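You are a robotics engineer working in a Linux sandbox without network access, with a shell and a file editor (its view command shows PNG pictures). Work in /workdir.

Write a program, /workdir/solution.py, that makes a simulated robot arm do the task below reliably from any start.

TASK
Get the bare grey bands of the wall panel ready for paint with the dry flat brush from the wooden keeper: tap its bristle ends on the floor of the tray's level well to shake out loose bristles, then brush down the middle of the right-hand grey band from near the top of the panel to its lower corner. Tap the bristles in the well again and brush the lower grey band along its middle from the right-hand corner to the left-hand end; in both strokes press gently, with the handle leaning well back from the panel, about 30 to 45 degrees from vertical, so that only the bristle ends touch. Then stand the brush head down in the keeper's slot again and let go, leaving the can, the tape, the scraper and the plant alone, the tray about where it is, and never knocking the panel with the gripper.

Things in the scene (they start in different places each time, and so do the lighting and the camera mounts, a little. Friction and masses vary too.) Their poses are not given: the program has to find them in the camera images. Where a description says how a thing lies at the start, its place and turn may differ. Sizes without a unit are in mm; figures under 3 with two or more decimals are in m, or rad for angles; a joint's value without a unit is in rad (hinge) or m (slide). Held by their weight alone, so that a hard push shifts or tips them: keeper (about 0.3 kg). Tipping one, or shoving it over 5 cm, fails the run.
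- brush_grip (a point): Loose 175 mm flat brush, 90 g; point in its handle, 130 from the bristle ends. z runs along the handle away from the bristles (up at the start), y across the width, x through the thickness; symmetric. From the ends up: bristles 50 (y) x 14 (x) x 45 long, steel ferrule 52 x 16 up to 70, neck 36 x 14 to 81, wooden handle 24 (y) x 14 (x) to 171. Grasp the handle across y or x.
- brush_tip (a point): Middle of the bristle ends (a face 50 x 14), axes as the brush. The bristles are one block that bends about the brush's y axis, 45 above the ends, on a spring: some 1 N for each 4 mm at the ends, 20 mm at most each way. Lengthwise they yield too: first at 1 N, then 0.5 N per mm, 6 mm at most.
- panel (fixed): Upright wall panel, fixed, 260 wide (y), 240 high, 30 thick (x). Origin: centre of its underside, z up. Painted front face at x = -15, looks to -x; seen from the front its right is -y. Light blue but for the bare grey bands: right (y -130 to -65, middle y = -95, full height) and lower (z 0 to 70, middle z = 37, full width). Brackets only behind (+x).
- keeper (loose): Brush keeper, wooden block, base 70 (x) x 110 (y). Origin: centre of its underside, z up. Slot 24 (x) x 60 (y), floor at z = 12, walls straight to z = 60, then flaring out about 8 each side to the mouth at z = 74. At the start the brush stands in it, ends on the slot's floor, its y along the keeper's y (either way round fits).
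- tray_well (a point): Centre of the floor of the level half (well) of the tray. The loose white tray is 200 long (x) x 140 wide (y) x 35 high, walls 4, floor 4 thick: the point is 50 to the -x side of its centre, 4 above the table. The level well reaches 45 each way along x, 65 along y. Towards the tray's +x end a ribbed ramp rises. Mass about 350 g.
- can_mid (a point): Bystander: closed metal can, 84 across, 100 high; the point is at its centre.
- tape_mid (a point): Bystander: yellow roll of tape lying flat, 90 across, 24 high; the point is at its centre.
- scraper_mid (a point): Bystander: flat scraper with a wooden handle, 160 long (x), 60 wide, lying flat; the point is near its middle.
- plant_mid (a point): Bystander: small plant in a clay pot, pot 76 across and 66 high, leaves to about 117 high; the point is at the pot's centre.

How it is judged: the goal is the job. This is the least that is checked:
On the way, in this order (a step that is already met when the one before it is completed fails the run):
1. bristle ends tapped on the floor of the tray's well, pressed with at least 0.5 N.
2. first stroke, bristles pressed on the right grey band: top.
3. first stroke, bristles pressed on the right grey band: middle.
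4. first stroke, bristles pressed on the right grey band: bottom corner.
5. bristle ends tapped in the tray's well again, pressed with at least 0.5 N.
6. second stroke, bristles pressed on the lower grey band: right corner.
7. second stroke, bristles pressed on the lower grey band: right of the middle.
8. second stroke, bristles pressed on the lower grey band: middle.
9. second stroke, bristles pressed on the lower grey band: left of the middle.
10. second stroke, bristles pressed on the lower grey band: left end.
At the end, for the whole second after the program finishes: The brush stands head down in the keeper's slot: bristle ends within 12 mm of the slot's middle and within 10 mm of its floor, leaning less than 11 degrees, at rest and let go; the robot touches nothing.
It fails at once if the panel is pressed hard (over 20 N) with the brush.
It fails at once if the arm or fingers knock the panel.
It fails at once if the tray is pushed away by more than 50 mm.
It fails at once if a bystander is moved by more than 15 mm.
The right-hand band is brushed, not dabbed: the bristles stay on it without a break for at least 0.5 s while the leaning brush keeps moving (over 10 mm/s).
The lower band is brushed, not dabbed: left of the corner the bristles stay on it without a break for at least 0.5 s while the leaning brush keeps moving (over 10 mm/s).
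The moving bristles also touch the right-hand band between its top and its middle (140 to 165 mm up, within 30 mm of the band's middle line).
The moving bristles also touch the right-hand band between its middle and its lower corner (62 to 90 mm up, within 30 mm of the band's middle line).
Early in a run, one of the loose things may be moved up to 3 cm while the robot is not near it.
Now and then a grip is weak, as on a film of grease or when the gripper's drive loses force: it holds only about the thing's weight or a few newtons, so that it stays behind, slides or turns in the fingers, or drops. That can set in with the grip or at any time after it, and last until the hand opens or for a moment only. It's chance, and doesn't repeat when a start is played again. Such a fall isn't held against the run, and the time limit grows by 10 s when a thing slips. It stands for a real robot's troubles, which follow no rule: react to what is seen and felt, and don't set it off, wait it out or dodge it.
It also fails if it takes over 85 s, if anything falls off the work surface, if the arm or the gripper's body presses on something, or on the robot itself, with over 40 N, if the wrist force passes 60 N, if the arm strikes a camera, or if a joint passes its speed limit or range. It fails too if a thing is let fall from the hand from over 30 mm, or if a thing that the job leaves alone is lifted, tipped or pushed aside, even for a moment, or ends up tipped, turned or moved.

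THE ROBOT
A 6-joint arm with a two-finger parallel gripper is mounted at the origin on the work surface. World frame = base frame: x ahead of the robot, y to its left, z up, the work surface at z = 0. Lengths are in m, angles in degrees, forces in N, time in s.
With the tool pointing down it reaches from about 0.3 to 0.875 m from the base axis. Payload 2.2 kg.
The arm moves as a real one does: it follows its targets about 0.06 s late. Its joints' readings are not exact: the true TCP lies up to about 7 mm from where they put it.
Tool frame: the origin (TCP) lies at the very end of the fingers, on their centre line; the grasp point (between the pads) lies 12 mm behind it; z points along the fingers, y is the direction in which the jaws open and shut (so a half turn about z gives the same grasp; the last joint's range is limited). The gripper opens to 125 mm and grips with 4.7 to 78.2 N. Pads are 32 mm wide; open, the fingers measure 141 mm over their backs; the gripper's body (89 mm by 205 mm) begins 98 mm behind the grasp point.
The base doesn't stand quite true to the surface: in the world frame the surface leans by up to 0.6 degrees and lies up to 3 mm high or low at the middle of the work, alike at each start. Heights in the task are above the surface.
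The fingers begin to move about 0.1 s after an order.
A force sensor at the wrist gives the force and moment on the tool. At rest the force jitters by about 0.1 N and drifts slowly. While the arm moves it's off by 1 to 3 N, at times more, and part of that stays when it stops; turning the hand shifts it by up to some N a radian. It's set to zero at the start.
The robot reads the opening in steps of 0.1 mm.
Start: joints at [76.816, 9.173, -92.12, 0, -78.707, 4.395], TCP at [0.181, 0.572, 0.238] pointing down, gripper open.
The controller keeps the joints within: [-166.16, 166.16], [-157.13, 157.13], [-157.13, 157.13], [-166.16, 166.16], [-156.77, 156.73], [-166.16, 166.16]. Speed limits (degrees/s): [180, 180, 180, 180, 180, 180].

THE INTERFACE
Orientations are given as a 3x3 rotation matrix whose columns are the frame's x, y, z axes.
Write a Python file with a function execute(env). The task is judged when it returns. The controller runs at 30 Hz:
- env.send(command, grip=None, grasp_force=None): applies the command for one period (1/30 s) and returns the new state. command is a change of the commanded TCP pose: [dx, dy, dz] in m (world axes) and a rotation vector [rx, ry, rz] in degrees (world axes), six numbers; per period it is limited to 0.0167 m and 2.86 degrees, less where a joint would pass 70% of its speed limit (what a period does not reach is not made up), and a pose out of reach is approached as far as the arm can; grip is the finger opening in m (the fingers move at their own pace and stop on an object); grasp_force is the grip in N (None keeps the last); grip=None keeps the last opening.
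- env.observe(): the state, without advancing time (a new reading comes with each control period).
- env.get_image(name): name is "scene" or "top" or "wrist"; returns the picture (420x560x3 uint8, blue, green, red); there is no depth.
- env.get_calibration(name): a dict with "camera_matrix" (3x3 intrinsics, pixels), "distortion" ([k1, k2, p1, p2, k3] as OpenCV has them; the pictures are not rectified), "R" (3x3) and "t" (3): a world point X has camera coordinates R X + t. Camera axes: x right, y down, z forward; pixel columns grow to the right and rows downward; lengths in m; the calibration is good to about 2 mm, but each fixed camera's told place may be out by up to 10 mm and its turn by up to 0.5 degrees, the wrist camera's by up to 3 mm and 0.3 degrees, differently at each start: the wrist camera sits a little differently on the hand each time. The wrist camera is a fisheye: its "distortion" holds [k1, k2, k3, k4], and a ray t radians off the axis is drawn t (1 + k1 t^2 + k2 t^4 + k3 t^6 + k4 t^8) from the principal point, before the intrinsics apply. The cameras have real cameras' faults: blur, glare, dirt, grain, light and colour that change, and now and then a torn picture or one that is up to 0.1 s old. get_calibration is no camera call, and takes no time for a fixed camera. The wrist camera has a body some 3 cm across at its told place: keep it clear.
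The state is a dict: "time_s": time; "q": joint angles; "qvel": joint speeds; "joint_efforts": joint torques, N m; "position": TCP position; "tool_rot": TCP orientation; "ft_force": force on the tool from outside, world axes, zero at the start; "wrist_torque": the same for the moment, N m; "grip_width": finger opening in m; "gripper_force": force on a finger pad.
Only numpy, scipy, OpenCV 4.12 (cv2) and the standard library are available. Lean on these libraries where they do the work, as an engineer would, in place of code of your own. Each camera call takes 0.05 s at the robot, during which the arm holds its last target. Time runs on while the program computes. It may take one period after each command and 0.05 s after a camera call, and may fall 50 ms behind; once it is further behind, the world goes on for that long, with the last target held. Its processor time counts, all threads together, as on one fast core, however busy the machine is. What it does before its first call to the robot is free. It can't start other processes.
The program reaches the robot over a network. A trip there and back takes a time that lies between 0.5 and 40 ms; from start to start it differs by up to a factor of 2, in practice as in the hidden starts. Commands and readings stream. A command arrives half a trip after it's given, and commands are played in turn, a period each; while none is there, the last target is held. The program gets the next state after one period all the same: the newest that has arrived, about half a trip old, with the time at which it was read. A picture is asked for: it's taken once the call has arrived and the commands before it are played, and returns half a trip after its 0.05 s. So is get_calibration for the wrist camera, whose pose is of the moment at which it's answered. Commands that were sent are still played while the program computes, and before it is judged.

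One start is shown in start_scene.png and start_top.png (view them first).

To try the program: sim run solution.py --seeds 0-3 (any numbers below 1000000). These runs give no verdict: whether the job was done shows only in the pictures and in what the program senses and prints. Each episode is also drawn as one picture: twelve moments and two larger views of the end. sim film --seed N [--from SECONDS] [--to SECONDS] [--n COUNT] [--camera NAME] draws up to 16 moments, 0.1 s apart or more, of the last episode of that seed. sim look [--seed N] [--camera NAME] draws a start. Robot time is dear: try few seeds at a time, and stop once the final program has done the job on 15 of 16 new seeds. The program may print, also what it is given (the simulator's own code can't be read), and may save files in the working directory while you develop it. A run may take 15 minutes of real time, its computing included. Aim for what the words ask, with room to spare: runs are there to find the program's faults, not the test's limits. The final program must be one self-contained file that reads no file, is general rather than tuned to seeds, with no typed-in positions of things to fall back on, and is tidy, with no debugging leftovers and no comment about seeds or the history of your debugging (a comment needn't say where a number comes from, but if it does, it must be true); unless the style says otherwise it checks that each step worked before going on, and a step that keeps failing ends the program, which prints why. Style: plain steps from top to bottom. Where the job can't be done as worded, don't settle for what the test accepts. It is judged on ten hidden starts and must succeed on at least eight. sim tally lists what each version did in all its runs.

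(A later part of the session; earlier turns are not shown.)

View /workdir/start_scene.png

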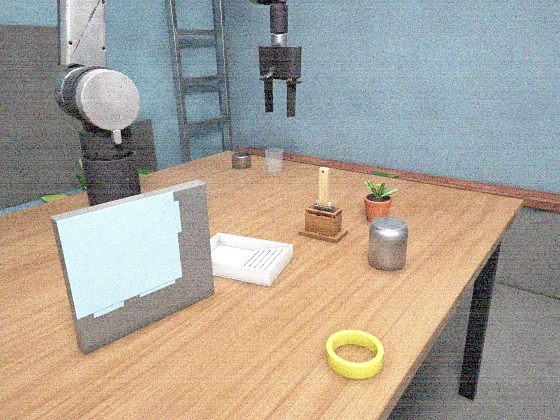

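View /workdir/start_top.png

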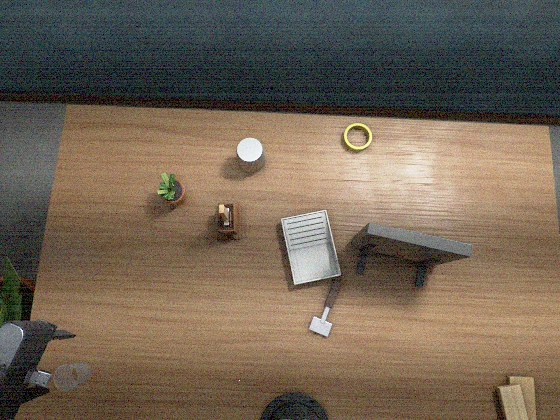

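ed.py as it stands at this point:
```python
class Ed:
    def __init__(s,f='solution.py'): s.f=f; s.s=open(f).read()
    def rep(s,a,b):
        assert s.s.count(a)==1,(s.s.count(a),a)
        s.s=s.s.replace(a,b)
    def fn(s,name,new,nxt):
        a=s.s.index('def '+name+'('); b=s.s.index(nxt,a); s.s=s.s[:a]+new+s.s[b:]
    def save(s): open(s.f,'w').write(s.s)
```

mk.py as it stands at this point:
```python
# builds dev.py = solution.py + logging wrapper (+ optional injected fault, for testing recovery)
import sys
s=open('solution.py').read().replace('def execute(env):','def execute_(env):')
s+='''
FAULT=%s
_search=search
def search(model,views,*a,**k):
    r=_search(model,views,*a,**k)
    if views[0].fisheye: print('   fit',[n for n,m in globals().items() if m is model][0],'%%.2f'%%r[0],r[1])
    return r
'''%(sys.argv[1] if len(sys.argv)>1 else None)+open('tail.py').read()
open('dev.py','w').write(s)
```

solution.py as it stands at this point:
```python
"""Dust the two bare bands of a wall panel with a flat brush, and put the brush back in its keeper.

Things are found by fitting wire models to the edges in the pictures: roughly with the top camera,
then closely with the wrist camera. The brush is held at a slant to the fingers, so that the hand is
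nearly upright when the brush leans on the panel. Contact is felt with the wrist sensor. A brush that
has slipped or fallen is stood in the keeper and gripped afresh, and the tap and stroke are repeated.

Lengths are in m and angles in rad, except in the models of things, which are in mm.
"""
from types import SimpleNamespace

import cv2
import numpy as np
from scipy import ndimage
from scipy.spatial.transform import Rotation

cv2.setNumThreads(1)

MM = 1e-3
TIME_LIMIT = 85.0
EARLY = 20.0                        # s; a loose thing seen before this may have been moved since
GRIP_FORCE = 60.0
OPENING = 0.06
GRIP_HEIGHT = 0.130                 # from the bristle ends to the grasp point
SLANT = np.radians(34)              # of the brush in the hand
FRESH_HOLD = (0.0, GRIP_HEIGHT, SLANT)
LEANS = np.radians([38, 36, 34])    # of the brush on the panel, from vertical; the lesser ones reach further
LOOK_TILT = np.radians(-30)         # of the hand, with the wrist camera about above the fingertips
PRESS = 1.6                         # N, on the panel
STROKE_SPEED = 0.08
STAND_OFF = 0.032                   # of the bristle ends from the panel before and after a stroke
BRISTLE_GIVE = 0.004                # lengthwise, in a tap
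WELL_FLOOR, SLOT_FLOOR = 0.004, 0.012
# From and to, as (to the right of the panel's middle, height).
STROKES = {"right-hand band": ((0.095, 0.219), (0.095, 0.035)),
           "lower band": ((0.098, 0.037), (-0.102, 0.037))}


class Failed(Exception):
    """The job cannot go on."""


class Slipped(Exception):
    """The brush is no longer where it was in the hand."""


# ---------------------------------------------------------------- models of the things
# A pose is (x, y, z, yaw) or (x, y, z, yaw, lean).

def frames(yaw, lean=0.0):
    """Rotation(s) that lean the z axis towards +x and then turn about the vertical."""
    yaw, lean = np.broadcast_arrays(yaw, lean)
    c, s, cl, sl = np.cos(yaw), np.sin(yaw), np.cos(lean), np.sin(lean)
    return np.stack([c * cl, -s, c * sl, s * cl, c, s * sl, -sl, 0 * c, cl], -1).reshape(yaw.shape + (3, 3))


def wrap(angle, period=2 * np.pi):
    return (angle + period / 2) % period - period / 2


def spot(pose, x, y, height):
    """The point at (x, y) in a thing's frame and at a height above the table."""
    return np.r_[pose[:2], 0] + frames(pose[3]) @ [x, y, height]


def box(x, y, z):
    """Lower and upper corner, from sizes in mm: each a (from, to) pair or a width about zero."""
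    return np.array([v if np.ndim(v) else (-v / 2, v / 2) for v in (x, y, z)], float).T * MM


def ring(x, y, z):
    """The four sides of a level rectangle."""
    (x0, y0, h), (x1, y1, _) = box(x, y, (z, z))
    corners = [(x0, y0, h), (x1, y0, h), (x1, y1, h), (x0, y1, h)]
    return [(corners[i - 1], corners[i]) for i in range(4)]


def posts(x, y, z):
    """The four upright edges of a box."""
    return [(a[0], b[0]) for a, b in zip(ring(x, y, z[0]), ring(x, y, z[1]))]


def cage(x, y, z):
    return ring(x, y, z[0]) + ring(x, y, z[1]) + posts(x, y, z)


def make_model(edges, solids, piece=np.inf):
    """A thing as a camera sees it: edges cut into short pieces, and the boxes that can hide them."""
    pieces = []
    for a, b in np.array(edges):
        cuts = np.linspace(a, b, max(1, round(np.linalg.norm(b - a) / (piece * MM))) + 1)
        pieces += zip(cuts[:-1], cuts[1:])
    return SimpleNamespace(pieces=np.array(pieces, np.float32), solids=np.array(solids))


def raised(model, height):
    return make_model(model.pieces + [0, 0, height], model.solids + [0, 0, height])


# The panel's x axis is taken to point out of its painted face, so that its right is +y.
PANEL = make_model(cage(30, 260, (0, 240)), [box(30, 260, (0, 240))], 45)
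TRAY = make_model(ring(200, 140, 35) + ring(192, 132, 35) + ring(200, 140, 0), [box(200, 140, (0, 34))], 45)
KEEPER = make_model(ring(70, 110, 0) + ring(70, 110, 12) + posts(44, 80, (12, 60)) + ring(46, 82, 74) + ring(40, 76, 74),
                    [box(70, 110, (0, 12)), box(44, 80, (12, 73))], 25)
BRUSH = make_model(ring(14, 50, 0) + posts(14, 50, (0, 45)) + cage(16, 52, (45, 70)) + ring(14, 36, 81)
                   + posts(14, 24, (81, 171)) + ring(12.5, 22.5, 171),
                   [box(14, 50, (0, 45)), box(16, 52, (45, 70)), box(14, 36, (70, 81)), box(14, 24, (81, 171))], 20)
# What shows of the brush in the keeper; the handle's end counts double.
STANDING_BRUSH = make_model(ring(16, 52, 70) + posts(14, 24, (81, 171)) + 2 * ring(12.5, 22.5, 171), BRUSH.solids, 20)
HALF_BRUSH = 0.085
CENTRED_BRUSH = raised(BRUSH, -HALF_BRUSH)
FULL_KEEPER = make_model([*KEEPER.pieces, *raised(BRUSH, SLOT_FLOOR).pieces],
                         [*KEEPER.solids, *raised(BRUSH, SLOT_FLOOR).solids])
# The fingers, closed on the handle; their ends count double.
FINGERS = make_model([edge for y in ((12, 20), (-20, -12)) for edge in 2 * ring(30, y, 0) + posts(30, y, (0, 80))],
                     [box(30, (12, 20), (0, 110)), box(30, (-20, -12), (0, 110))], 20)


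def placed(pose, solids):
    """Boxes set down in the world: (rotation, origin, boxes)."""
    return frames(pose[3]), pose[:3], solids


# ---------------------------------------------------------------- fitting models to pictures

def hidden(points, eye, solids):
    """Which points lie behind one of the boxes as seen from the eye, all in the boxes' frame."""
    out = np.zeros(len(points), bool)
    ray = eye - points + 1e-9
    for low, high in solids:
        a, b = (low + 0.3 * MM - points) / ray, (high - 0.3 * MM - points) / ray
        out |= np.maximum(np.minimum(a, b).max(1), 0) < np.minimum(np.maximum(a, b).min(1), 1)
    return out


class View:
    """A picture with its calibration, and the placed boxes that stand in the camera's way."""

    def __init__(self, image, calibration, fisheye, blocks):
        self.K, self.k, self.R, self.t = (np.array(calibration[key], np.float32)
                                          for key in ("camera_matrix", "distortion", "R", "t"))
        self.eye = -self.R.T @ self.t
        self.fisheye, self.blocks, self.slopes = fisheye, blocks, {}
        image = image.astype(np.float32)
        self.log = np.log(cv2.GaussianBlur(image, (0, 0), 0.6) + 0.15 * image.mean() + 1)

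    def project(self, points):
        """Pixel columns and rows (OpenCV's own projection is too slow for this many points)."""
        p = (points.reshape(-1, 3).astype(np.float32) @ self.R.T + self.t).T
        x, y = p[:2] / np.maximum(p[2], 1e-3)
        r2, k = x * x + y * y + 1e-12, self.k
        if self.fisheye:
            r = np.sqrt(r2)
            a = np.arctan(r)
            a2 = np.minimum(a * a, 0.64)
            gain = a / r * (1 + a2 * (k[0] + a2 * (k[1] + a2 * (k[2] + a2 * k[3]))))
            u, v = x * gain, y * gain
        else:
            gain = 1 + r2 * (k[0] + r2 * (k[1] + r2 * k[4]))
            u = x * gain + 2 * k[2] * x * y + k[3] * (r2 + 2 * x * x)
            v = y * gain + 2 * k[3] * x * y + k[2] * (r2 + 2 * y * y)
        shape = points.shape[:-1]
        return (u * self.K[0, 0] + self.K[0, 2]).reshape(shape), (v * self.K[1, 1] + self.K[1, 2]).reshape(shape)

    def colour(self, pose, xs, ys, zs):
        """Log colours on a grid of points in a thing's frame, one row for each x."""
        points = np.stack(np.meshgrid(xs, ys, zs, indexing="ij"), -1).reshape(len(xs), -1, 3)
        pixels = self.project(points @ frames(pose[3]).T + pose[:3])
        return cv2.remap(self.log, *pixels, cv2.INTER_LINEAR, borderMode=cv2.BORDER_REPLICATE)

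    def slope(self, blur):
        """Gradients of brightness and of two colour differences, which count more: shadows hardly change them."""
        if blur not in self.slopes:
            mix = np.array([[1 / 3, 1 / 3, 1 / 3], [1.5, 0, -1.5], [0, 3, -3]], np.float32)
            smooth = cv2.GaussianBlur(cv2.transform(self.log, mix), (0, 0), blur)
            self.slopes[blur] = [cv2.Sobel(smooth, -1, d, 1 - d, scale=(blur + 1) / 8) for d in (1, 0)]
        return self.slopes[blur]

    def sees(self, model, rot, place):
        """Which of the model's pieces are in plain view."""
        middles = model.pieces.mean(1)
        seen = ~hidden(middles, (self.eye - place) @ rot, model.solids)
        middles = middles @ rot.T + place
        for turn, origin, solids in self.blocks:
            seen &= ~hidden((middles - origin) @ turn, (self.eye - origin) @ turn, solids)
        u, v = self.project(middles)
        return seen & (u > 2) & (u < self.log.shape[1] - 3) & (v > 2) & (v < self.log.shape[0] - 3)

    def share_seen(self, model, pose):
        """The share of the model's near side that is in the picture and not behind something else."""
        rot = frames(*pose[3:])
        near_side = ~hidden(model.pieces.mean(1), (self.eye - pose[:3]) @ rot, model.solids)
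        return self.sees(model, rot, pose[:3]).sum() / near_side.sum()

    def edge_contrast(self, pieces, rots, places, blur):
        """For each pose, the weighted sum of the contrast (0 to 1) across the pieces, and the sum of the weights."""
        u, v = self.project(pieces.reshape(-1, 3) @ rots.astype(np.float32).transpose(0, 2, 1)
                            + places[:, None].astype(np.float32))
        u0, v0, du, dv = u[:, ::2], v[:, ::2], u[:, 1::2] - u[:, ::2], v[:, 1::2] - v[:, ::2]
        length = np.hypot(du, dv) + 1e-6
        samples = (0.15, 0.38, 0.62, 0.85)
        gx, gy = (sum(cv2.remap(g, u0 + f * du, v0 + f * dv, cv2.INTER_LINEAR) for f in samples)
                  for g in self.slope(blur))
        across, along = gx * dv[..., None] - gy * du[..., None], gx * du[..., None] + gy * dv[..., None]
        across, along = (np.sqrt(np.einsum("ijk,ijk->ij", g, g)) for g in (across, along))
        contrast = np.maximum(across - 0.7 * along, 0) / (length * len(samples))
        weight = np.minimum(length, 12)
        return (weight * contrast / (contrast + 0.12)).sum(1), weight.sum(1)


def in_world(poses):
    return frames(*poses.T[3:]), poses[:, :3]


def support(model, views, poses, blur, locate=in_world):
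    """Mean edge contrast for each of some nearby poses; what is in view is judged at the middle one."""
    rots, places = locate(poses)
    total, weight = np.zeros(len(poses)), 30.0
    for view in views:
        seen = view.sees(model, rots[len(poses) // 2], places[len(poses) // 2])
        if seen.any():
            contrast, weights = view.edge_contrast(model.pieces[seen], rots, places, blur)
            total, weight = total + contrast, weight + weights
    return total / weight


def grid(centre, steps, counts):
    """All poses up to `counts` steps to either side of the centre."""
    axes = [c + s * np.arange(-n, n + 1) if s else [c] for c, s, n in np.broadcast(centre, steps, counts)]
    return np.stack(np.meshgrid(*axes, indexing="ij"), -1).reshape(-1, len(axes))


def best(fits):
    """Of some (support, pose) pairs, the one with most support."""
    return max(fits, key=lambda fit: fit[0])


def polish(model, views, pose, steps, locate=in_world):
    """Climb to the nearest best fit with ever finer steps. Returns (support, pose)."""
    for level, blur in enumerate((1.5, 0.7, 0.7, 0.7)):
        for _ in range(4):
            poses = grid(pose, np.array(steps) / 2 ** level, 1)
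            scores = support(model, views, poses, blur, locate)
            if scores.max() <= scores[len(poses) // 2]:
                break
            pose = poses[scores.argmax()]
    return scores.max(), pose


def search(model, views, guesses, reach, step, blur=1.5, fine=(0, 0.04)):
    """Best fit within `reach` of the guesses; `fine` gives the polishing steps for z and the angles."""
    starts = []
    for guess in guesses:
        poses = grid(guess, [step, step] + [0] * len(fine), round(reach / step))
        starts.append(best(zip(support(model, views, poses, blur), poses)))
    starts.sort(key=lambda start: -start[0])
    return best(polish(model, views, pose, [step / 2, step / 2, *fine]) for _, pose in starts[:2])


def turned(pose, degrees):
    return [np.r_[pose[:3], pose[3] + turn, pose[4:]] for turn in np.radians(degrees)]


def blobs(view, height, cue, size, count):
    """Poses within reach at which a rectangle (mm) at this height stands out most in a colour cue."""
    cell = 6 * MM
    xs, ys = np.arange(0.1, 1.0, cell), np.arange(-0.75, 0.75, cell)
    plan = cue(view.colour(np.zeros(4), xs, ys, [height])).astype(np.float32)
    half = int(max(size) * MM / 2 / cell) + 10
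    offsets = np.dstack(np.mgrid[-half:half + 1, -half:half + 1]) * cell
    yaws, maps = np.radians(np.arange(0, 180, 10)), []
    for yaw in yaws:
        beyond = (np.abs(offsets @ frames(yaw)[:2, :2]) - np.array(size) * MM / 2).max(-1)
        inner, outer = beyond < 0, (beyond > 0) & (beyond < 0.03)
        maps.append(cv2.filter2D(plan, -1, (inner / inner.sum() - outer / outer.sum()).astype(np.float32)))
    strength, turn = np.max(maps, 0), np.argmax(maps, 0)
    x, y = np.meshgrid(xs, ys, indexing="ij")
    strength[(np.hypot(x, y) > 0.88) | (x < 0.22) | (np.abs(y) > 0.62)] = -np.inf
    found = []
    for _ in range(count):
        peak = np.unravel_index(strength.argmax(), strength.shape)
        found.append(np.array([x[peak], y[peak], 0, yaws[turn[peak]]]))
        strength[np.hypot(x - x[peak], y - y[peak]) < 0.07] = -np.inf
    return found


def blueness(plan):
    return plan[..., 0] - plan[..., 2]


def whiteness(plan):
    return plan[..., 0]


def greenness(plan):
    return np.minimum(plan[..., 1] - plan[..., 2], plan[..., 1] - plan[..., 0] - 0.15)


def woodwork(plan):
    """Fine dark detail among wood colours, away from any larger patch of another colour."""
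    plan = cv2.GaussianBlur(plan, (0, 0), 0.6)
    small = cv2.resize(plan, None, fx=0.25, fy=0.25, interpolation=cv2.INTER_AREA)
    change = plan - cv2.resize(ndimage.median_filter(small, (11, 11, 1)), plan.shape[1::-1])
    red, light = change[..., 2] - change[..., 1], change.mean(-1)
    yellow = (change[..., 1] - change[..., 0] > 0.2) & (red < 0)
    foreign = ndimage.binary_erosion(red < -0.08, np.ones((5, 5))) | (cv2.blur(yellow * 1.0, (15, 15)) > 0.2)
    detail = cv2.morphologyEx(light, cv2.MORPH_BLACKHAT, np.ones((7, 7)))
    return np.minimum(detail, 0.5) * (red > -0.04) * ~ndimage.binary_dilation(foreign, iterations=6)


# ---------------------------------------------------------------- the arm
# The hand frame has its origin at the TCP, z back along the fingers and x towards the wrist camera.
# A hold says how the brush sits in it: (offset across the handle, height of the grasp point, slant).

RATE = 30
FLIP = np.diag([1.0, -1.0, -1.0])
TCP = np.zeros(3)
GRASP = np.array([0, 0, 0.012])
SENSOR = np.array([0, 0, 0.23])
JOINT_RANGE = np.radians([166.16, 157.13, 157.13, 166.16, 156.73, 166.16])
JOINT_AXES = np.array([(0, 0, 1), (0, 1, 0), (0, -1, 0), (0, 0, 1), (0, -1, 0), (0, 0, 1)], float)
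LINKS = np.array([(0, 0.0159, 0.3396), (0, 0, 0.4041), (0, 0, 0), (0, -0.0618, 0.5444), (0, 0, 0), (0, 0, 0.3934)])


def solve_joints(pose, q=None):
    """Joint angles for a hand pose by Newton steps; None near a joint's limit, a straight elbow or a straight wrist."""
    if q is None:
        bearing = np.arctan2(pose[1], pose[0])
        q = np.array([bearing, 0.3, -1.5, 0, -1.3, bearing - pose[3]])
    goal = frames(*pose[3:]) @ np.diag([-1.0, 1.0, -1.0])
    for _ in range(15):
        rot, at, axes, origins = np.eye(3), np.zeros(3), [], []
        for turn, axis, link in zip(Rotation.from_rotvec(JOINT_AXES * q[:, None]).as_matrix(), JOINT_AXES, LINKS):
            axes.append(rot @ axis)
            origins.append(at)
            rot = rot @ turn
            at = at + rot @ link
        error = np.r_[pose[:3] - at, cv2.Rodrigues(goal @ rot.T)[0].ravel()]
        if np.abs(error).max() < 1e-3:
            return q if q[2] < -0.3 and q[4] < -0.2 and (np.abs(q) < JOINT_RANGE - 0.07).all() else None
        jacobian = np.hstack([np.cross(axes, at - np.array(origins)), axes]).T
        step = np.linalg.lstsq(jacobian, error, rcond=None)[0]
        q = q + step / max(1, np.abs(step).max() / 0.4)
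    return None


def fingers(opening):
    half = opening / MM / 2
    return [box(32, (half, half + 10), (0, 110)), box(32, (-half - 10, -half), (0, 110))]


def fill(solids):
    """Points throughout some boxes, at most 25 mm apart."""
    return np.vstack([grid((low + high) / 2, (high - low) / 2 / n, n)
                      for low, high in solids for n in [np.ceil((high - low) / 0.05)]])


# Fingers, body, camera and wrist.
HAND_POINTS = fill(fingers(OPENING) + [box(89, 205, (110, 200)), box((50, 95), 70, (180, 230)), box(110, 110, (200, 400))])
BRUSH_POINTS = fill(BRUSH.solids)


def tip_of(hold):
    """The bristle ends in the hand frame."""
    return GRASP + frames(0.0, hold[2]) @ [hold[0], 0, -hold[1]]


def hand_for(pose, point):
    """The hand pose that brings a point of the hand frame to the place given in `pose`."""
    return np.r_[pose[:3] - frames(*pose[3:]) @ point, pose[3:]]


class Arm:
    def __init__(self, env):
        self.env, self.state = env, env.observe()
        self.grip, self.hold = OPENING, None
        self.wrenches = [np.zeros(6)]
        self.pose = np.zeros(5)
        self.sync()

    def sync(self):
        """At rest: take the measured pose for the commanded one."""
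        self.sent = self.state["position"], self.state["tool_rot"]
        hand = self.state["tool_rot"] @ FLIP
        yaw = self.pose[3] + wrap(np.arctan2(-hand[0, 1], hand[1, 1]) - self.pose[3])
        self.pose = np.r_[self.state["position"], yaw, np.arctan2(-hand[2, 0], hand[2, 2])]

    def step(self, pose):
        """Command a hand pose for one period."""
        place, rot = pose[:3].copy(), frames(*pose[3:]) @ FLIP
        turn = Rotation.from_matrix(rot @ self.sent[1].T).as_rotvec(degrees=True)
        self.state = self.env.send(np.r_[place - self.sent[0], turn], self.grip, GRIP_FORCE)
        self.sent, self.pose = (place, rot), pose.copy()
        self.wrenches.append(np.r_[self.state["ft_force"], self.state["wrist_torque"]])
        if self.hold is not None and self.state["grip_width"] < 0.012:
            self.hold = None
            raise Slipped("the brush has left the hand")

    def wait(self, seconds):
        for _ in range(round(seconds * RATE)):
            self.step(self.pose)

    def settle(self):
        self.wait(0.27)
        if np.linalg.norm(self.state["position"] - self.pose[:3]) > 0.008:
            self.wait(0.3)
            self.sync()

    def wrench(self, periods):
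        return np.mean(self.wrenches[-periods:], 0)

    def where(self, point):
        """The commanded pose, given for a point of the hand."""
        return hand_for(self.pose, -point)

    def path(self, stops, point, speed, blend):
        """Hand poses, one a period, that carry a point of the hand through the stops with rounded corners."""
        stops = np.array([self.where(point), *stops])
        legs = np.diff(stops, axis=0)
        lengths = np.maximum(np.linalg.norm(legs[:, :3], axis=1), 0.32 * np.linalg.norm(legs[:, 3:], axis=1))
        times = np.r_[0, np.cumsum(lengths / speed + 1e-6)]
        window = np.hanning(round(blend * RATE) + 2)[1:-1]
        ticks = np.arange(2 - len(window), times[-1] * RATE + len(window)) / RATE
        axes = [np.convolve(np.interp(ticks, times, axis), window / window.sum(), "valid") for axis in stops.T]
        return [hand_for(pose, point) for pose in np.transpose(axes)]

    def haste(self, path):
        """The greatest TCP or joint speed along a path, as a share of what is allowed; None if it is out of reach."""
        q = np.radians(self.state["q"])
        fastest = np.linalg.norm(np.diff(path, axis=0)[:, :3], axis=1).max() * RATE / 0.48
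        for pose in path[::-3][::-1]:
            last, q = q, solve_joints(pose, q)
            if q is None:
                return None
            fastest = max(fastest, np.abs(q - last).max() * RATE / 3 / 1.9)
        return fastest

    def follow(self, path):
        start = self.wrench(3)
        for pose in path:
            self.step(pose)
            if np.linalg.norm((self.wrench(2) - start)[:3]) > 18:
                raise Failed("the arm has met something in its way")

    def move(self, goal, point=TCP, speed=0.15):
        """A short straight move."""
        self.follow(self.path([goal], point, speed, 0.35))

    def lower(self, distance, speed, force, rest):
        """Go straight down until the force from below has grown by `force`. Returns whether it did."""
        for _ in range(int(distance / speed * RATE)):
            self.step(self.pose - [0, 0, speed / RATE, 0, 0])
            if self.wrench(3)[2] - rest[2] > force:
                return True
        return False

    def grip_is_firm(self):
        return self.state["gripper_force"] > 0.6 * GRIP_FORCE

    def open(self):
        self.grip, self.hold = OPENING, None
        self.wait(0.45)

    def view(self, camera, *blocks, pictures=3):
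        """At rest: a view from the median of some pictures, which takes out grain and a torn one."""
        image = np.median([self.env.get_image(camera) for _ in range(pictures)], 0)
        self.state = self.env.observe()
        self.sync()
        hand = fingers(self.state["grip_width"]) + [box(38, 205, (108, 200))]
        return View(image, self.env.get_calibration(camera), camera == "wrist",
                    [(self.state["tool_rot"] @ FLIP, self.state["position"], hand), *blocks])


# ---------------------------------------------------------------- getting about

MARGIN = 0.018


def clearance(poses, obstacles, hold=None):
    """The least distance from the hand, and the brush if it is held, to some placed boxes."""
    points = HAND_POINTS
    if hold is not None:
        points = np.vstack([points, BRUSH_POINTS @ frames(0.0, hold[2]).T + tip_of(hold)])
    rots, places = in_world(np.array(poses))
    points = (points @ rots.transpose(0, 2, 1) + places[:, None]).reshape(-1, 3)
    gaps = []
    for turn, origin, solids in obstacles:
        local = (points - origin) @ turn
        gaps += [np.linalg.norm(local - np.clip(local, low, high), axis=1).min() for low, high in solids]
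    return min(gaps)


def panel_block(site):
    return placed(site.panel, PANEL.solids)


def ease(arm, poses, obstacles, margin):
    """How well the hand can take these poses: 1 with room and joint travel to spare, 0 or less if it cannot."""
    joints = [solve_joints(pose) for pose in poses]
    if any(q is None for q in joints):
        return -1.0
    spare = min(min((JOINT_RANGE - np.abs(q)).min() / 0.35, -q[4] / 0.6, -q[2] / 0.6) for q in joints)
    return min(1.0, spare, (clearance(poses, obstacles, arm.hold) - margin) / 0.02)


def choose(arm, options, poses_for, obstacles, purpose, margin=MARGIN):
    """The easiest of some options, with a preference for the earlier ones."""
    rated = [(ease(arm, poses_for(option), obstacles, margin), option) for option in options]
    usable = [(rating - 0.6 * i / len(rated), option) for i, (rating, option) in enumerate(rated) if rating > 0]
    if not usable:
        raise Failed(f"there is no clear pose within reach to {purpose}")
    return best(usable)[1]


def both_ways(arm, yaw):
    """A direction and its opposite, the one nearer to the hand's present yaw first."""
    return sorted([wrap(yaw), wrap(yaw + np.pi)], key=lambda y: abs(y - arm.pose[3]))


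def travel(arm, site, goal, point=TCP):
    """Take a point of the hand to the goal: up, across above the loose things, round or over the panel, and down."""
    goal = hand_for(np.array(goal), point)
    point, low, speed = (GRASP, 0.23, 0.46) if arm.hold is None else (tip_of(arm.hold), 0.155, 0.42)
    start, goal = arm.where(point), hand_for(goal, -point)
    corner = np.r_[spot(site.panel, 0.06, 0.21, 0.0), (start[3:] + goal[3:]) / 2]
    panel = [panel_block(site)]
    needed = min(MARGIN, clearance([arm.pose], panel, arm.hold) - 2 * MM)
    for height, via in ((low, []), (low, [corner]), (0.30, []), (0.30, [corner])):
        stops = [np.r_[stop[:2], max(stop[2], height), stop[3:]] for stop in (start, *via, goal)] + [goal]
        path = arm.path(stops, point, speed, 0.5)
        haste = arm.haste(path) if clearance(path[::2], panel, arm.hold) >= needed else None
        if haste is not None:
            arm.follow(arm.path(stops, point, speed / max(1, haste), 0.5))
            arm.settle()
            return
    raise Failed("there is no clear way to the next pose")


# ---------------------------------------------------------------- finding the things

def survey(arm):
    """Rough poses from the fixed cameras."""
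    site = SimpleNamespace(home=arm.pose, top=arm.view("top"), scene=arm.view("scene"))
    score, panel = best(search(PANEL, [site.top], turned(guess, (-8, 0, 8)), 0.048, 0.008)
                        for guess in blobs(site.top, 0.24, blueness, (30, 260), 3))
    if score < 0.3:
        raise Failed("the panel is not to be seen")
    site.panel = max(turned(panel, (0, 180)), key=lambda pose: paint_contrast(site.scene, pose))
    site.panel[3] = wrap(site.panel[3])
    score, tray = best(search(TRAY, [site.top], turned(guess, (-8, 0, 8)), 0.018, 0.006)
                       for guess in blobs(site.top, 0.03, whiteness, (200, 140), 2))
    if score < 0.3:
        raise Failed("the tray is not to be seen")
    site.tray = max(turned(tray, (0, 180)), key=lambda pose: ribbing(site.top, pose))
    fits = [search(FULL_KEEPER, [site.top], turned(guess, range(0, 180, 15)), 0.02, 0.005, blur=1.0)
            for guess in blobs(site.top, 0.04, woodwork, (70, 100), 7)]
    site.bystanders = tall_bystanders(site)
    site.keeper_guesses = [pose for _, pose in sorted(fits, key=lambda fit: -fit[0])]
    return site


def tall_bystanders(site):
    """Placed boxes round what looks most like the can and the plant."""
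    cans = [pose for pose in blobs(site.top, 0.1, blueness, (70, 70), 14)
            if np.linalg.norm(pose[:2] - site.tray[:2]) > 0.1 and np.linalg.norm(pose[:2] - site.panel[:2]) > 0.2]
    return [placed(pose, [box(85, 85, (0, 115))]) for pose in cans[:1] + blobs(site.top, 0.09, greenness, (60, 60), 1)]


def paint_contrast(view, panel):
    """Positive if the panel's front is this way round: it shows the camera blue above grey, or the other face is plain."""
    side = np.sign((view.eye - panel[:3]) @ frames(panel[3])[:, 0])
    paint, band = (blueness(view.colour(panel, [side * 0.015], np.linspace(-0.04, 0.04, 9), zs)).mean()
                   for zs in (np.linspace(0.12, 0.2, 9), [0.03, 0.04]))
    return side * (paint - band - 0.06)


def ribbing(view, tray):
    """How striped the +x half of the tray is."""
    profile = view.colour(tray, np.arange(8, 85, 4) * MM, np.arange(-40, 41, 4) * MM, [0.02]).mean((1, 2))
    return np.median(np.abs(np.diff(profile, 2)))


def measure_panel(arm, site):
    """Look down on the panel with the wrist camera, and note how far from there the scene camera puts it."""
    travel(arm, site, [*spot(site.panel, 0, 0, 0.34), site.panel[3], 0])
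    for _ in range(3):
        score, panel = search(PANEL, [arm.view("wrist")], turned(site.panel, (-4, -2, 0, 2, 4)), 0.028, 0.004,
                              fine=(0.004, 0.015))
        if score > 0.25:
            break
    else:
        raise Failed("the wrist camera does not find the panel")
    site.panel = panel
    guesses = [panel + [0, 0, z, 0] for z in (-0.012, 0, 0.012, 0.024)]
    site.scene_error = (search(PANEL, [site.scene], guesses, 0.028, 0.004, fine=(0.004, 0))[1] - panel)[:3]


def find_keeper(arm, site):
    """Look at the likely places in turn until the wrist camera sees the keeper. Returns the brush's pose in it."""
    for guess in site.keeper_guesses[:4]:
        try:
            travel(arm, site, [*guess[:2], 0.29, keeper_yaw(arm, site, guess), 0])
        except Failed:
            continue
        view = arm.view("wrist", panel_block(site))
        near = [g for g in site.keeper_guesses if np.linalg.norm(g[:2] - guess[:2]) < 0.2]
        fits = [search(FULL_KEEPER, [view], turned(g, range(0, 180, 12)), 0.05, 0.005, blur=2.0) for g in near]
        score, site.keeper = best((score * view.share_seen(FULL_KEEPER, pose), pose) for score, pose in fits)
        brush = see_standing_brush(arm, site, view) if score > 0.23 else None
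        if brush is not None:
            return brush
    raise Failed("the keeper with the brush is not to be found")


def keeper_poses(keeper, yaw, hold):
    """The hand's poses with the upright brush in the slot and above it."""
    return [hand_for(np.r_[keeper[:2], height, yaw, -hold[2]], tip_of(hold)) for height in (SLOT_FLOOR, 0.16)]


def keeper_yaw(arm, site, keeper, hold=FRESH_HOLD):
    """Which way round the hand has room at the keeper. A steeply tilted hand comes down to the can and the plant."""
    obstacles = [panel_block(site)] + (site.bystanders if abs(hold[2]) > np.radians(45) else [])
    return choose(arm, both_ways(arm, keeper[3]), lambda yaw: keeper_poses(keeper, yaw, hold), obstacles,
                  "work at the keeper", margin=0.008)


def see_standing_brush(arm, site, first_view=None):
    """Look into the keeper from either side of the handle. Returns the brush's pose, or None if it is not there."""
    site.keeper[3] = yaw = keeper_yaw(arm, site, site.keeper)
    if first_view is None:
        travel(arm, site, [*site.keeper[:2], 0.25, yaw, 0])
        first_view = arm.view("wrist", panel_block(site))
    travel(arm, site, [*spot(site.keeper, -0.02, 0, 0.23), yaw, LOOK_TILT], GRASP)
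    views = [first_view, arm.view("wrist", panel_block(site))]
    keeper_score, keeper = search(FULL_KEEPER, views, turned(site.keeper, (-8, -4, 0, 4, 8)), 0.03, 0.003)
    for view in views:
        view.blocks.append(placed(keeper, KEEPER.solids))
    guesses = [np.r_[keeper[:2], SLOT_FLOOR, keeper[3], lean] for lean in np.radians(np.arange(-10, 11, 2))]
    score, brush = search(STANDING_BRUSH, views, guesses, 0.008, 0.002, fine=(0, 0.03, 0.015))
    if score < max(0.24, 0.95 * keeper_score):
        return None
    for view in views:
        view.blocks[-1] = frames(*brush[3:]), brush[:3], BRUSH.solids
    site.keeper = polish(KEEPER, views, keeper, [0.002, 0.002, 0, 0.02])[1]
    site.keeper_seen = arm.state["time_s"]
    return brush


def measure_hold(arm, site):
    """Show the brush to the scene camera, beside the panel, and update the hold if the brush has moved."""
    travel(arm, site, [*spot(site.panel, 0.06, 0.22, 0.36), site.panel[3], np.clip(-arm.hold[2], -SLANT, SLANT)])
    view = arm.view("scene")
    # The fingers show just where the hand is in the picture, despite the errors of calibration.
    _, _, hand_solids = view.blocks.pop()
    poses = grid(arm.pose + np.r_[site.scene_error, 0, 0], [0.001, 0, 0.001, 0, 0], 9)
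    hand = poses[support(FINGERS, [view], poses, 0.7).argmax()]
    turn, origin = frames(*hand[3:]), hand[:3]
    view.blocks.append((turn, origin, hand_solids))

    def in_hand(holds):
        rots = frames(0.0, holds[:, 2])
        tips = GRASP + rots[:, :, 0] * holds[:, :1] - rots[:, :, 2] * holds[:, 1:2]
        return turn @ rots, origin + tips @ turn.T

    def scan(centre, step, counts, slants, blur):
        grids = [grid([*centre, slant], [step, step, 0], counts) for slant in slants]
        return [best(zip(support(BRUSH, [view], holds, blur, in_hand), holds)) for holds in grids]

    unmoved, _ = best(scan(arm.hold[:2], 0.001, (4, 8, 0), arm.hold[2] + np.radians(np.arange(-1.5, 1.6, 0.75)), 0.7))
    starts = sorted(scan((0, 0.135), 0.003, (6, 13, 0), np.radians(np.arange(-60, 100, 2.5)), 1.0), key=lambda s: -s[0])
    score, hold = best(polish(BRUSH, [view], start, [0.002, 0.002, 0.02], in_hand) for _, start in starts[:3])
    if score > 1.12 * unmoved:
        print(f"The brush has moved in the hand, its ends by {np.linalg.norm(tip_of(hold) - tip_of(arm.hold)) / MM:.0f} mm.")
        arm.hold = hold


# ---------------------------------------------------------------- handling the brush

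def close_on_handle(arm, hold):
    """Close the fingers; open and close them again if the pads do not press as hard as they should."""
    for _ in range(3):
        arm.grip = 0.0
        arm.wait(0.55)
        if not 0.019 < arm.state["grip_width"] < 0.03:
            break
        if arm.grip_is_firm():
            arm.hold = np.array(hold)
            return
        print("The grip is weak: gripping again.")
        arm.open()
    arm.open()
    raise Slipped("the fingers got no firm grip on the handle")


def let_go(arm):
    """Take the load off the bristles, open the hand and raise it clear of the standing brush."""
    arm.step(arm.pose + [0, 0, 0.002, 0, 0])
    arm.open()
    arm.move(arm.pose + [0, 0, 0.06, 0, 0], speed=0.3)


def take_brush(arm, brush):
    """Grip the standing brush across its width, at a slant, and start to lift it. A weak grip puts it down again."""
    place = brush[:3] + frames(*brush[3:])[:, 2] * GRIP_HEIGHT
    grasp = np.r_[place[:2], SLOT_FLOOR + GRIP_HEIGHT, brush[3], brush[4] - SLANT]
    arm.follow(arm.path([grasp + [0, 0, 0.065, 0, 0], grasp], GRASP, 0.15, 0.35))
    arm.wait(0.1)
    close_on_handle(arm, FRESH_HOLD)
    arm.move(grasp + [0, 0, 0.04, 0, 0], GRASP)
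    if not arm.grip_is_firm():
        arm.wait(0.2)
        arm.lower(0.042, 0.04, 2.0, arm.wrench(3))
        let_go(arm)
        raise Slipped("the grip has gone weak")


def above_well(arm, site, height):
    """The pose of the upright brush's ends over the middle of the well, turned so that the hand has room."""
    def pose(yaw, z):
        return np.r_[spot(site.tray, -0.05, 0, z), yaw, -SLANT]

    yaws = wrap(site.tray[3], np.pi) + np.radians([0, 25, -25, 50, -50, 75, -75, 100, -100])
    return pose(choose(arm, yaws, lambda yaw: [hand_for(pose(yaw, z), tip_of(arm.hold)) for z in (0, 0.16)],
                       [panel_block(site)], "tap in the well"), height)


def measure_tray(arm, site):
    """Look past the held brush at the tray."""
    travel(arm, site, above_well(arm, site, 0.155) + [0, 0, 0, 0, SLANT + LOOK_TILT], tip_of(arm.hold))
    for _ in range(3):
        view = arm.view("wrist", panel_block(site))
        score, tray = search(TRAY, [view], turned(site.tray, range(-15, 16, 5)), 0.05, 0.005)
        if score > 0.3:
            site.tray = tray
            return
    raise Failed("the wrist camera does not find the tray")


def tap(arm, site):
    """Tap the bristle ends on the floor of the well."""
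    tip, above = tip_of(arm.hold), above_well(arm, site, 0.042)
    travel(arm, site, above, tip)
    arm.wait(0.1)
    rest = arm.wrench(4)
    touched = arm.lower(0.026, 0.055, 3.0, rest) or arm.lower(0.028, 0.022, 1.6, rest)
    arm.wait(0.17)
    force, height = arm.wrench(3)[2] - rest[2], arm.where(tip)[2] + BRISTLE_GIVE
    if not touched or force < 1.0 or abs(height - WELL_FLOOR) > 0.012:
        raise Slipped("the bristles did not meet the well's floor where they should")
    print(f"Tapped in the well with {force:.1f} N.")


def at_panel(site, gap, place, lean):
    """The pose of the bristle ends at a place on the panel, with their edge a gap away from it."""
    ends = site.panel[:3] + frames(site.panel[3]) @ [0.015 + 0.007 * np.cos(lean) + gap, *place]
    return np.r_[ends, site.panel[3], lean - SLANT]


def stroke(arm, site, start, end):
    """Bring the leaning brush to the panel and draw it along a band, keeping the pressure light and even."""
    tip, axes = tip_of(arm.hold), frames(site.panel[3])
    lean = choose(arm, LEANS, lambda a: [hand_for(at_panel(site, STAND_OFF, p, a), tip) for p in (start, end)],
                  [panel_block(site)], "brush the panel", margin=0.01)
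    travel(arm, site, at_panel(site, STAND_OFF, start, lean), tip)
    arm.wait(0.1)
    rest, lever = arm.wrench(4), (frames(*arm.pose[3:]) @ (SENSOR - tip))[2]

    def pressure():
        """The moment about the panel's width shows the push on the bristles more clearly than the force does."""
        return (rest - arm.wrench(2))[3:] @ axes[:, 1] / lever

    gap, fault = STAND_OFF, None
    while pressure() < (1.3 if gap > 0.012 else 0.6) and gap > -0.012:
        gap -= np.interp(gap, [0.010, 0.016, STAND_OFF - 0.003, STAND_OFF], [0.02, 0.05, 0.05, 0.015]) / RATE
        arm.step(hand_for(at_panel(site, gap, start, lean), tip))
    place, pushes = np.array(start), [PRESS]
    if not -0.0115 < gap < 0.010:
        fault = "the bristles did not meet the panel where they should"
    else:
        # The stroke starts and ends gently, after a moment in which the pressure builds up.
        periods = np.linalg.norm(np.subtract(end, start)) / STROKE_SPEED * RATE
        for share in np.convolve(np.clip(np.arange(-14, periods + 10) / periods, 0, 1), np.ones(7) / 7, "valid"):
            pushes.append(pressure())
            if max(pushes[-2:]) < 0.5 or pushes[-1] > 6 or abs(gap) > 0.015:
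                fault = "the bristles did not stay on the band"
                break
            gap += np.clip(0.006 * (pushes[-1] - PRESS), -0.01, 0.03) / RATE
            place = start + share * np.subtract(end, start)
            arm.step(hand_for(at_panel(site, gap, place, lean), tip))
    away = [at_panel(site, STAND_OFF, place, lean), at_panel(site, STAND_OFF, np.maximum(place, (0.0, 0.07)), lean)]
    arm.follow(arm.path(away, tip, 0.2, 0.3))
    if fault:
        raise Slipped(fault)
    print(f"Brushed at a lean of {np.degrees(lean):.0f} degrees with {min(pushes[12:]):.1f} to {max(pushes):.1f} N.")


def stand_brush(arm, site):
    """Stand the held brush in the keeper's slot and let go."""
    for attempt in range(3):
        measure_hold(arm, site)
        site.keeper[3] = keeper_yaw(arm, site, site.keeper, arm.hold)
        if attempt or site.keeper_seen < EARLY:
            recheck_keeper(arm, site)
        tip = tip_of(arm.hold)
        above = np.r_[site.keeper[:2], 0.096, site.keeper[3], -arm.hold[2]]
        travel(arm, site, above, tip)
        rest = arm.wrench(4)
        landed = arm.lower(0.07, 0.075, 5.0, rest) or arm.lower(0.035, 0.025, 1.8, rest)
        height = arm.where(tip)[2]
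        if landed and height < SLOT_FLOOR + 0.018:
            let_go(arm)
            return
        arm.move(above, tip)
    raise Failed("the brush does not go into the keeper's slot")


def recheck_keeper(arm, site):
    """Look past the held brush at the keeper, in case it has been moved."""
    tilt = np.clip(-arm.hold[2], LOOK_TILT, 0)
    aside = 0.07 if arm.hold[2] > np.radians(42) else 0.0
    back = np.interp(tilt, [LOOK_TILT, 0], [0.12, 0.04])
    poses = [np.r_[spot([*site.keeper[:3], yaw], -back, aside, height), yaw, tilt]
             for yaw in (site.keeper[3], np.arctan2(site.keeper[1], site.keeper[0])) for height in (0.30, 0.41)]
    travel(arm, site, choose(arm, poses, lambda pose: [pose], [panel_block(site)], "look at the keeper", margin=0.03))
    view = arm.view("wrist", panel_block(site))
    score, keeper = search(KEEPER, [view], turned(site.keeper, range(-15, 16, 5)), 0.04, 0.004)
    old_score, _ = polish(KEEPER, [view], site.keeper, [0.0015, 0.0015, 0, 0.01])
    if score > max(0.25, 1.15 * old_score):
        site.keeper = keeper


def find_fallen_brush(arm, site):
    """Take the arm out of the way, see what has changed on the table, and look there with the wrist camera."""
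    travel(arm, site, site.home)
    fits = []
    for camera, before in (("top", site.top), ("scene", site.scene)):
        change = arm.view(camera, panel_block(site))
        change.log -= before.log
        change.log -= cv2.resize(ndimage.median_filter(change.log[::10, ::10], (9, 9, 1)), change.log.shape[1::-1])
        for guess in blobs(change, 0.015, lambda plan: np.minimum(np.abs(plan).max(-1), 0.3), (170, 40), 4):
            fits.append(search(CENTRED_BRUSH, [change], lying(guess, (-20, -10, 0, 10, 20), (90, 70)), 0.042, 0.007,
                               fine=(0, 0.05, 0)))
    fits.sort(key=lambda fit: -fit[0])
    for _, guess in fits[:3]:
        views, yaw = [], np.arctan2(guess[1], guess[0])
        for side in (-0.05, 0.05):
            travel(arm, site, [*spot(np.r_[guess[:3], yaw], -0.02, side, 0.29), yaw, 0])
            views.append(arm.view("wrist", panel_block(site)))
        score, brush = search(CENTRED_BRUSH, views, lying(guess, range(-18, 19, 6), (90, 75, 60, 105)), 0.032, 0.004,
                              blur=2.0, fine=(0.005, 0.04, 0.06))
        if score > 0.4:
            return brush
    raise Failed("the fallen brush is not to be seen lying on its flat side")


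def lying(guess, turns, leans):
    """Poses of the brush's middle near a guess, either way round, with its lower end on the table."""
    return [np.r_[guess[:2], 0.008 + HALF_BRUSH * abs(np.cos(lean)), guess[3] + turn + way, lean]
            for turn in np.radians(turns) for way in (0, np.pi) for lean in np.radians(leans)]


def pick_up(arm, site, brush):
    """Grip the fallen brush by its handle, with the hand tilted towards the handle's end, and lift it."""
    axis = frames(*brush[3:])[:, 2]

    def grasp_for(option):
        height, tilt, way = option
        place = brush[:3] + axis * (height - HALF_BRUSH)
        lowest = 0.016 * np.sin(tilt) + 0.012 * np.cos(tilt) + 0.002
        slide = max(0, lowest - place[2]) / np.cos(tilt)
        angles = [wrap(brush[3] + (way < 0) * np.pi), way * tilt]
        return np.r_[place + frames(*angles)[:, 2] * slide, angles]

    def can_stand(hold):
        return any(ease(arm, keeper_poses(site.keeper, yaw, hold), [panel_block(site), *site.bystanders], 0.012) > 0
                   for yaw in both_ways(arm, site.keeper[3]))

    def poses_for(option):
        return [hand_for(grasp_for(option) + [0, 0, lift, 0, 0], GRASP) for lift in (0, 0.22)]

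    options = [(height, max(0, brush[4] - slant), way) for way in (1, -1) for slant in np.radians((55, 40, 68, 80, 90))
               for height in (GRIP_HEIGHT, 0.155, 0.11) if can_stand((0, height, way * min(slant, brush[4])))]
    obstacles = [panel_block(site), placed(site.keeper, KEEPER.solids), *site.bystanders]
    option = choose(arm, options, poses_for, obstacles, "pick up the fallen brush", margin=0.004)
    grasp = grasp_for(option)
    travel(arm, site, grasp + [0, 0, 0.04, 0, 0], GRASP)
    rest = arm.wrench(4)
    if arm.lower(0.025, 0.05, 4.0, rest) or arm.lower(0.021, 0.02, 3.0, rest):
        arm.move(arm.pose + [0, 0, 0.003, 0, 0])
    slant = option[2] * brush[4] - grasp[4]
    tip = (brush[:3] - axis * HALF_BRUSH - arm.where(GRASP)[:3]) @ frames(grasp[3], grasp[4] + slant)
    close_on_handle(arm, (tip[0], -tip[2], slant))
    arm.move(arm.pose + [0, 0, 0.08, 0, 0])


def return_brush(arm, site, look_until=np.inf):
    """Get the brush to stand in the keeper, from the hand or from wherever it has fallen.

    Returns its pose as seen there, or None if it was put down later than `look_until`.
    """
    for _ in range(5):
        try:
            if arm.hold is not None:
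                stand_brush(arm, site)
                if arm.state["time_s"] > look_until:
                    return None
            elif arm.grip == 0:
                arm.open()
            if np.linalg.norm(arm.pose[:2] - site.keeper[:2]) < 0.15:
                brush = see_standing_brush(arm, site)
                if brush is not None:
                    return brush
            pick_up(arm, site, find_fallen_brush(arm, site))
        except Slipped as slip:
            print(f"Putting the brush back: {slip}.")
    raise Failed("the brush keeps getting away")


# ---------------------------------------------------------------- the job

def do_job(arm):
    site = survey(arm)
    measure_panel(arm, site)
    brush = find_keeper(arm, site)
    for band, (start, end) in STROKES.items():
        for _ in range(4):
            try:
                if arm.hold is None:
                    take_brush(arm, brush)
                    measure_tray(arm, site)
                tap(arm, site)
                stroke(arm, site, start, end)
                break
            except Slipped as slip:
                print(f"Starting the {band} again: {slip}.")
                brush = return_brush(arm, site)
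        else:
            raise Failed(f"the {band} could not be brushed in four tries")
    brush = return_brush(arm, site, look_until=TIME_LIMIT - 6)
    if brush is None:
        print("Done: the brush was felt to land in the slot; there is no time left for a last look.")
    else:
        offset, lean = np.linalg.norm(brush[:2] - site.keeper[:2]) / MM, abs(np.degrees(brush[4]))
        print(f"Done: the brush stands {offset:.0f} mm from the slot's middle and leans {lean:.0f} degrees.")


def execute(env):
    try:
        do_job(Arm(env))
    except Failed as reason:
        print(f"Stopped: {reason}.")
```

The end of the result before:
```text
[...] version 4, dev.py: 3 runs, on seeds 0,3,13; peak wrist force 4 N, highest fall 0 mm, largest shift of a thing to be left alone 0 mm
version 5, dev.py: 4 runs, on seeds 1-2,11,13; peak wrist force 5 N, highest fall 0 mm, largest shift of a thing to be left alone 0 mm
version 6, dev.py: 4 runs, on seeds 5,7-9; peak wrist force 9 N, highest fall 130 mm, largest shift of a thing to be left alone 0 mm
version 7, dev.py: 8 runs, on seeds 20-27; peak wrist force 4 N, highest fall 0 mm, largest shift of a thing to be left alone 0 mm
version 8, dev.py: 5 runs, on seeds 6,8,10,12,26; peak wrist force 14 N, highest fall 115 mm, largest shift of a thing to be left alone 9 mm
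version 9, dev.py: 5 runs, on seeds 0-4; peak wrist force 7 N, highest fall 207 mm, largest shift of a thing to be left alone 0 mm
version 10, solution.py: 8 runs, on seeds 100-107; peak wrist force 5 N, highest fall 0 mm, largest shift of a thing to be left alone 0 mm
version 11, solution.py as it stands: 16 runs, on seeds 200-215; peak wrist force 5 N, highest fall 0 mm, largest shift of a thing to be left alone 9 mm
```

```bash
cd /workdir && cp solution.py v11.py && cat > e.py <<'EOF'
from ed import Ed
e=Ed()
e.rep('''SENSOR = np.array([0, 0, 0.23])
''','''SENSOR = np.array([0, 0, 0.23])
CAMERA = np.array([0.072, 0, 0.204])
''')
e.rep('''        hand = fingers(self.state["grip_width"]) + [box(38, 205, (108, 200))]
        return View(image, self.env.get_calibration(camera), camera == "wrist",
                    [(self.state["tool_rot"] @ FLIP, self.state["position"], hand), *blocks])
''','''        hand = fingers(self.state["grip_width"]) + [box(38, 205, (108, 200))]
        return View(image, self.env.get_calibration(camera), camera == "wrist",
                    [(self.state["tool_rot"] @ FLIP, self.state["position"], hand), *blocks])

    def held_brush(self):
        """The brush in the hand, as placed boxes."""
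        return frames(self.pose[3], self.pose[4] + self.hold[2]), self.where(tip_of(self.hold))[:3], BRUSH.solids
''')
e.fn('recheck_keeper','''def recheck_keeper(arm, site):
    """Look past the held brush at the keeper, in case it has been moved."""
    tilt = np.clip(-arm.hold[2], LOOK_TILT, 0)
    aside = 0.0 if 0 < arm.hold[2] < np.radians(42) else 0.07
    sight = frames(0.0, tilt + np.radians(7))[:, 2]     # from the keeper to the camera, clear of the handle's end
    poses = [hand_for(np.r_[spot([*site.keeper[:3], yaw], *(distance * sight + [0, aside, 0.04])), yaw, tilt], CAMERA)
             for yaw in (site.keeper[3], np.arctan2(site.keeper[1], site.keeper[0])) for distance in (0.50, 0.62)]
    travel(arm, site, choose(arm, poses, lambda pose: [pose], [panel_block(site)], "look at the keeper", margin=0.03))
    view = arm.view("wrist", panel_block(site), arm.held_brush())
    site.keeper = refit_keeper([view], site.keeper, site.keeper)


''','def find_fallen_brush')
e.rep('''def see_standing_brush(''','''def refit_keeper(views, expected, otherwise):
    """The keeper's pose if it is plainly seen to be away from where it is expected, else the pose given."""
    score, keeper = search(KEEPER, views, turned(expected, range(-15, 16, 5)), 0.044, 0.004)
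    expected_score, _ = polish(KEEPER, views, expected, [0.0015, 0.0015, 0, 0.01])
    in_view = max(view.share_seen(KEEPER, keeper) for view in views) > 0.6
    return keeper if in_view and score > max(0.28, 1.25 * expected_score) else otherwise


def see_standing_brush(''')
e.rep('''    site.keeper = polish(KEEPER, views, keeper, [0.002, 0.002, 0, 0.02])[1]
''','''    site.keeper = refit_keeper(views, keeper, polish(KEEPER, views, keeper, [0.002, 0.002, 0, 0.02])[1])
''')
e.rep('''                if brush is not None:
                    return brush
            pick_up(arm, site, find_fallen_brush(arm, site))
''','''                if brush is not None and np.linalg.norm(brush[:2] - site.keeper[:2]) < 0.011:
                    return brush
                if brush is not None:
                    print("The brush stands beside the slot: taking it again.")
                    take_brush(arm, brush)
                    continue
            pick_up(arm, site, find_fallen_brush(arm, site))
''')
e.rep('''    """The pose of the bristle ends at a place on the panel, with their edge a gap away from it."""
    ends = site.panel[:3] + frames(site.panel[3]) @ [0.015 + 0.007 * np.cos(lean) + gap, *place]
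''','''    """The pose of the bristle ends at a place on the panel, with their edge a gap away from it.

    Away from the panel they are kept higher, above whatever lies at its foot.
    """
    height = max(place[1], min(place[1] + 1.5 * (gap - 0.008), 0.07))
    ends = site.panel[:3] + frames(site.panel[3]) @ [0.015 + 0.007 * np.cos(lean) + gap, place[0], height]
''')
e.save()
s=open('mk.py').read()
EOF
python3 e.py && python3 mk.py && sed -i 's|    print(f"Tapped in the well with {force:.1f} N.")|    print(f"Tapped {force:.1f} N. dz {1000*(height-WELL_FLOOR):.1f} panel {site.panel}")|; s|^    in_view = max(view.share_seen(KEEPER, keeper) for view in views) > 0.6|&; print("  refit",score,expected_score,[view.share_seen(KEEPER, keeper) for view in views],keeper-expected)|' dev.py && sim run dev.py --seeds 201,203,205; sim tally | tail -1
```

```text
seed 201: ran (47.1 s, 2.02 s of it while the program computed)
  peaks (forces smoothed over 0.04 s; joint_speed as a share of its limit): {'wrist_N': 4.24, 'joint_speed': 0.64}
  printed:
       fit PANEL 0.53 [ 0.6515 -0.1542 -0.0105 -0.0059]
       fit FULL_KEEPER 0.49 [0.4611 0.0734 0.     1.6476]
       fit FULL_KEEPER 0.49 [0.4613 0.0737 0.     4.7871]
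       fit FULL_KEEPER 0.22 [ 0.3992 -0.0456  0.      1.5158]
       fit FULL_KEEPER 0.51 [ 0.4609  0.0735  0.     -1.4961]
       fit STANDING_BRUSH 0.58 [ 0.4608  0.0745  0.012  -1.4773  0.0105]
       fit KEEPER 0.46 [ 0.4629  0.0738  0.     -1.4983]
      refit 0.4647772272504935 0.46481394927973535 [np.float64(0.9047619047619048), np.float64(0.8571428571428571)] [ 0.002   0.0003  0.     -0.0023]
    The grip is weak: gripping again.
       fit TRAY 0.60 [0.4902 0.3159 0.     0.055 ]
    Tapped 2.8 N. dz 0.9 panel [ 0.6515 -0.1542 -0.0105 -0.0059]
    Brushed at a lean of 38 degrees with 1.5 to 1.9 N.
    Tapped 2.8 N. dz 0.9 panel [ 0.6515 -0.1542 -0.0105 -0.0059]
    Brushed at a lean of 38 degrees with 1.4 to 1.7 N.
       fit KEEPER 0.55 [ 0.4604  0.0765  0.     -1.5036]
      refit 0.5460570981064286 0.5464464724633323 [np.float64(1.0)] [-0.0025  0.0028  0.     -0.005 ]
       fit FULL_KEEPER 0.50 [ 0.4642  0.0734  0.     -1.5038]
       fit STANDING_BRUSH 0.58 [ 0.4639  0.0734  0.012  -1.485   0.0075]
       fit KEEPER 0.45 [ 0.4637  0.0739  0.     -1.4988]
      refit 0.45095947270733006 0.4508216285739874 [np.float64(0.9473684210526315), np.float64(0.8333333333333334)] [-0.0005  0.0005  0.      0.005 ]
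    Done: the brush stands 1 mm from the slot's middle and leans 0 degrees.
    log 0.0963
seed 203: ran (47.03 s, 2.07 s of it while the program computed)
  peaks (forces smoothed over 0.04 s; joint_speed as a share of its limit): {'wrist_N': 4.58, 'joint_speed': 0.64}
  printed:
       fit PANEL 0.51 [ 0.647  -0.181  -0.012  -0.1468]
       fit FULL_KEEPER 0.38 [0.4703 0.1951 0.     1.5335]
       fit FULL_KEEPER 0.38 [0.4702 0.1949 0.     1.538 ]
       fit FULL_KEEPER 0.38 [ 0.4706  0.1942  0.     -1.6484]
       fit STANDING_BRUSH 0.49 [ 0.4701  0.1944  0.012  -1.5884  0.0075]
       fit KEEPER 0.34 [ 0.4706  0.1967  0.     -1.6034]
      refit 0.34422703234481844 0.3351587476575691 [np.float64(0.9285714285714286), np.float64(0.8571428571428571)] [0.     0.0025 0.     0.045 ]
       fit TRAY 0.52 [0.4287 0.3491 0.     6.0337]
    Tapped 2.6 N. dz 0.2 panel [ 0.647  -0.181  -0.012  -0.1468]
    Brushed at a lean of 38 degrees with 1.5 to 1.9 N.
    Tapped 2.6 N. dz 0.2 panel [ 0.647  -0.181  -0.012  -0.1468]
    Brushed at a lean of 38 degrees with 1.4 to 1.7 N.
       fit KEEPER 0.43 [ 0.4726  0.1964  0.     -1.6337]
      refit 0.4340764136310072 0.43424481507631973 [np.float64(1.0)] [ 0.002  -0.0003  0.     -0.0277]
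       fit FULL_KEEPER 0.43 [ 0.4704  0.1963  0.     -1.6111]
       fit STANDING_BRUSH 0.51 [ 0.4704  0.1988  0.012  -1.5924  0.018 ]
       fit KEEPER 0.37 [ 0.4716  0.1946  0.     -1.6661]
      refit 0.36606546531456213 0.36630204425365515 [np.float64(0.9473684210526315), np.float64(0.8571428571428571)] [ 0.0012 -0.0018  0.     -0.055 ]
    Done: the brush stands 3 mm from the slot's middle and leans 1 degrees.
    log 0.0813
seed 205: ran (48.53 s, 2.03 s of it while the program computed)
  peaks (forces smoothed over 0.04 s; joint_speed as a share of its limit): {'wrist_N': 4.21, 'joint_speed': 0.64}
  printed:
       fit PANEL 0.63 [ 0.48   -0.3182 -0.0065 -0.1683]
       fit FULL_KEEPER 0.47 [ 0.567  -0.0456  0.      1.1762]
       fit FULL_KEEPER 0.23 [ 0.7416 -0.1462  0.      5.0686]
       fit FULL_KEEPER 0.23 [ 0.742  -0.1466  0.      5.0784]
       fit FULL_KEEPER 0.47 [ 0.5666 -0.0454  0.      1.1514]
       fit STANDING_BRUSH 0.57 [ 0.5678 -0.0452  0.012   1.1664 -0.0075]
       fit KEEPER 0.42 [ 0.5649 -0.0462  0.      1.1191]
      refit 0.4243071388274335 0.42386589586177564 [np.float64(0.9473684210526315), np.float64(0.8571428571428571)] [-0.0018 -0.0008  0.     -0.0323]
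    The grip is weak: gripping again.
       fit TRAY 0.59 [0.6367 0.2041 0.     0.1046]
    Tapped 2.7 N. dz 0.9 panel [ 0.48   -0.3182 -0.0065 -0.1683]
    Brushed at a lean of 38 degrees with 1.5 to 1.8 N.
    Tapped 2.7 N. dz 0.2 panel [ 0.48   -0.3182 -0.0065 -0.1683]
    Brushed at a lean of 38 degrees with 1.5 to 1.8 N.
       fit KEEPER 0.53 [ 0.5661 -0.0457  0.      1.1614]
      refit 0.5331538823735065 0.5324797896099529 [np.float64(1.0)] [ 0.0008 -0.001   0.      0.015 ]
       fit FULL_KEEPER 0.48 [ 0.5646 -0.0445  0.      1.1464]
       fit STANDING_BRUSH 0.57 [ 0.5645 -0.0436  0.012   1.1764 -0.0068]
       fit KEEPER 0.42 [ 0.5641 -0.046   0.      1.1114]
      refit 0.42408953853210085 0.4195052522501935 [np.float64(0.9473684210526315), np.float64(0.8571428571428571)] [-0.0005 -0.0015  0.     -0.035 ]
    Done: the brush stands 2 mm from the slot's middle and leans 0 degrees.
    log 0.0840
seed 201 drawn, picture: /workdir/pics/film_73_201.png
seed 203 drawn, picture: /workdir/pics/film_73_203.png
seed 205 drawn, picture: /workdir/pics/film_73_205.png
3 run
The program as it stands hasn't run.
```

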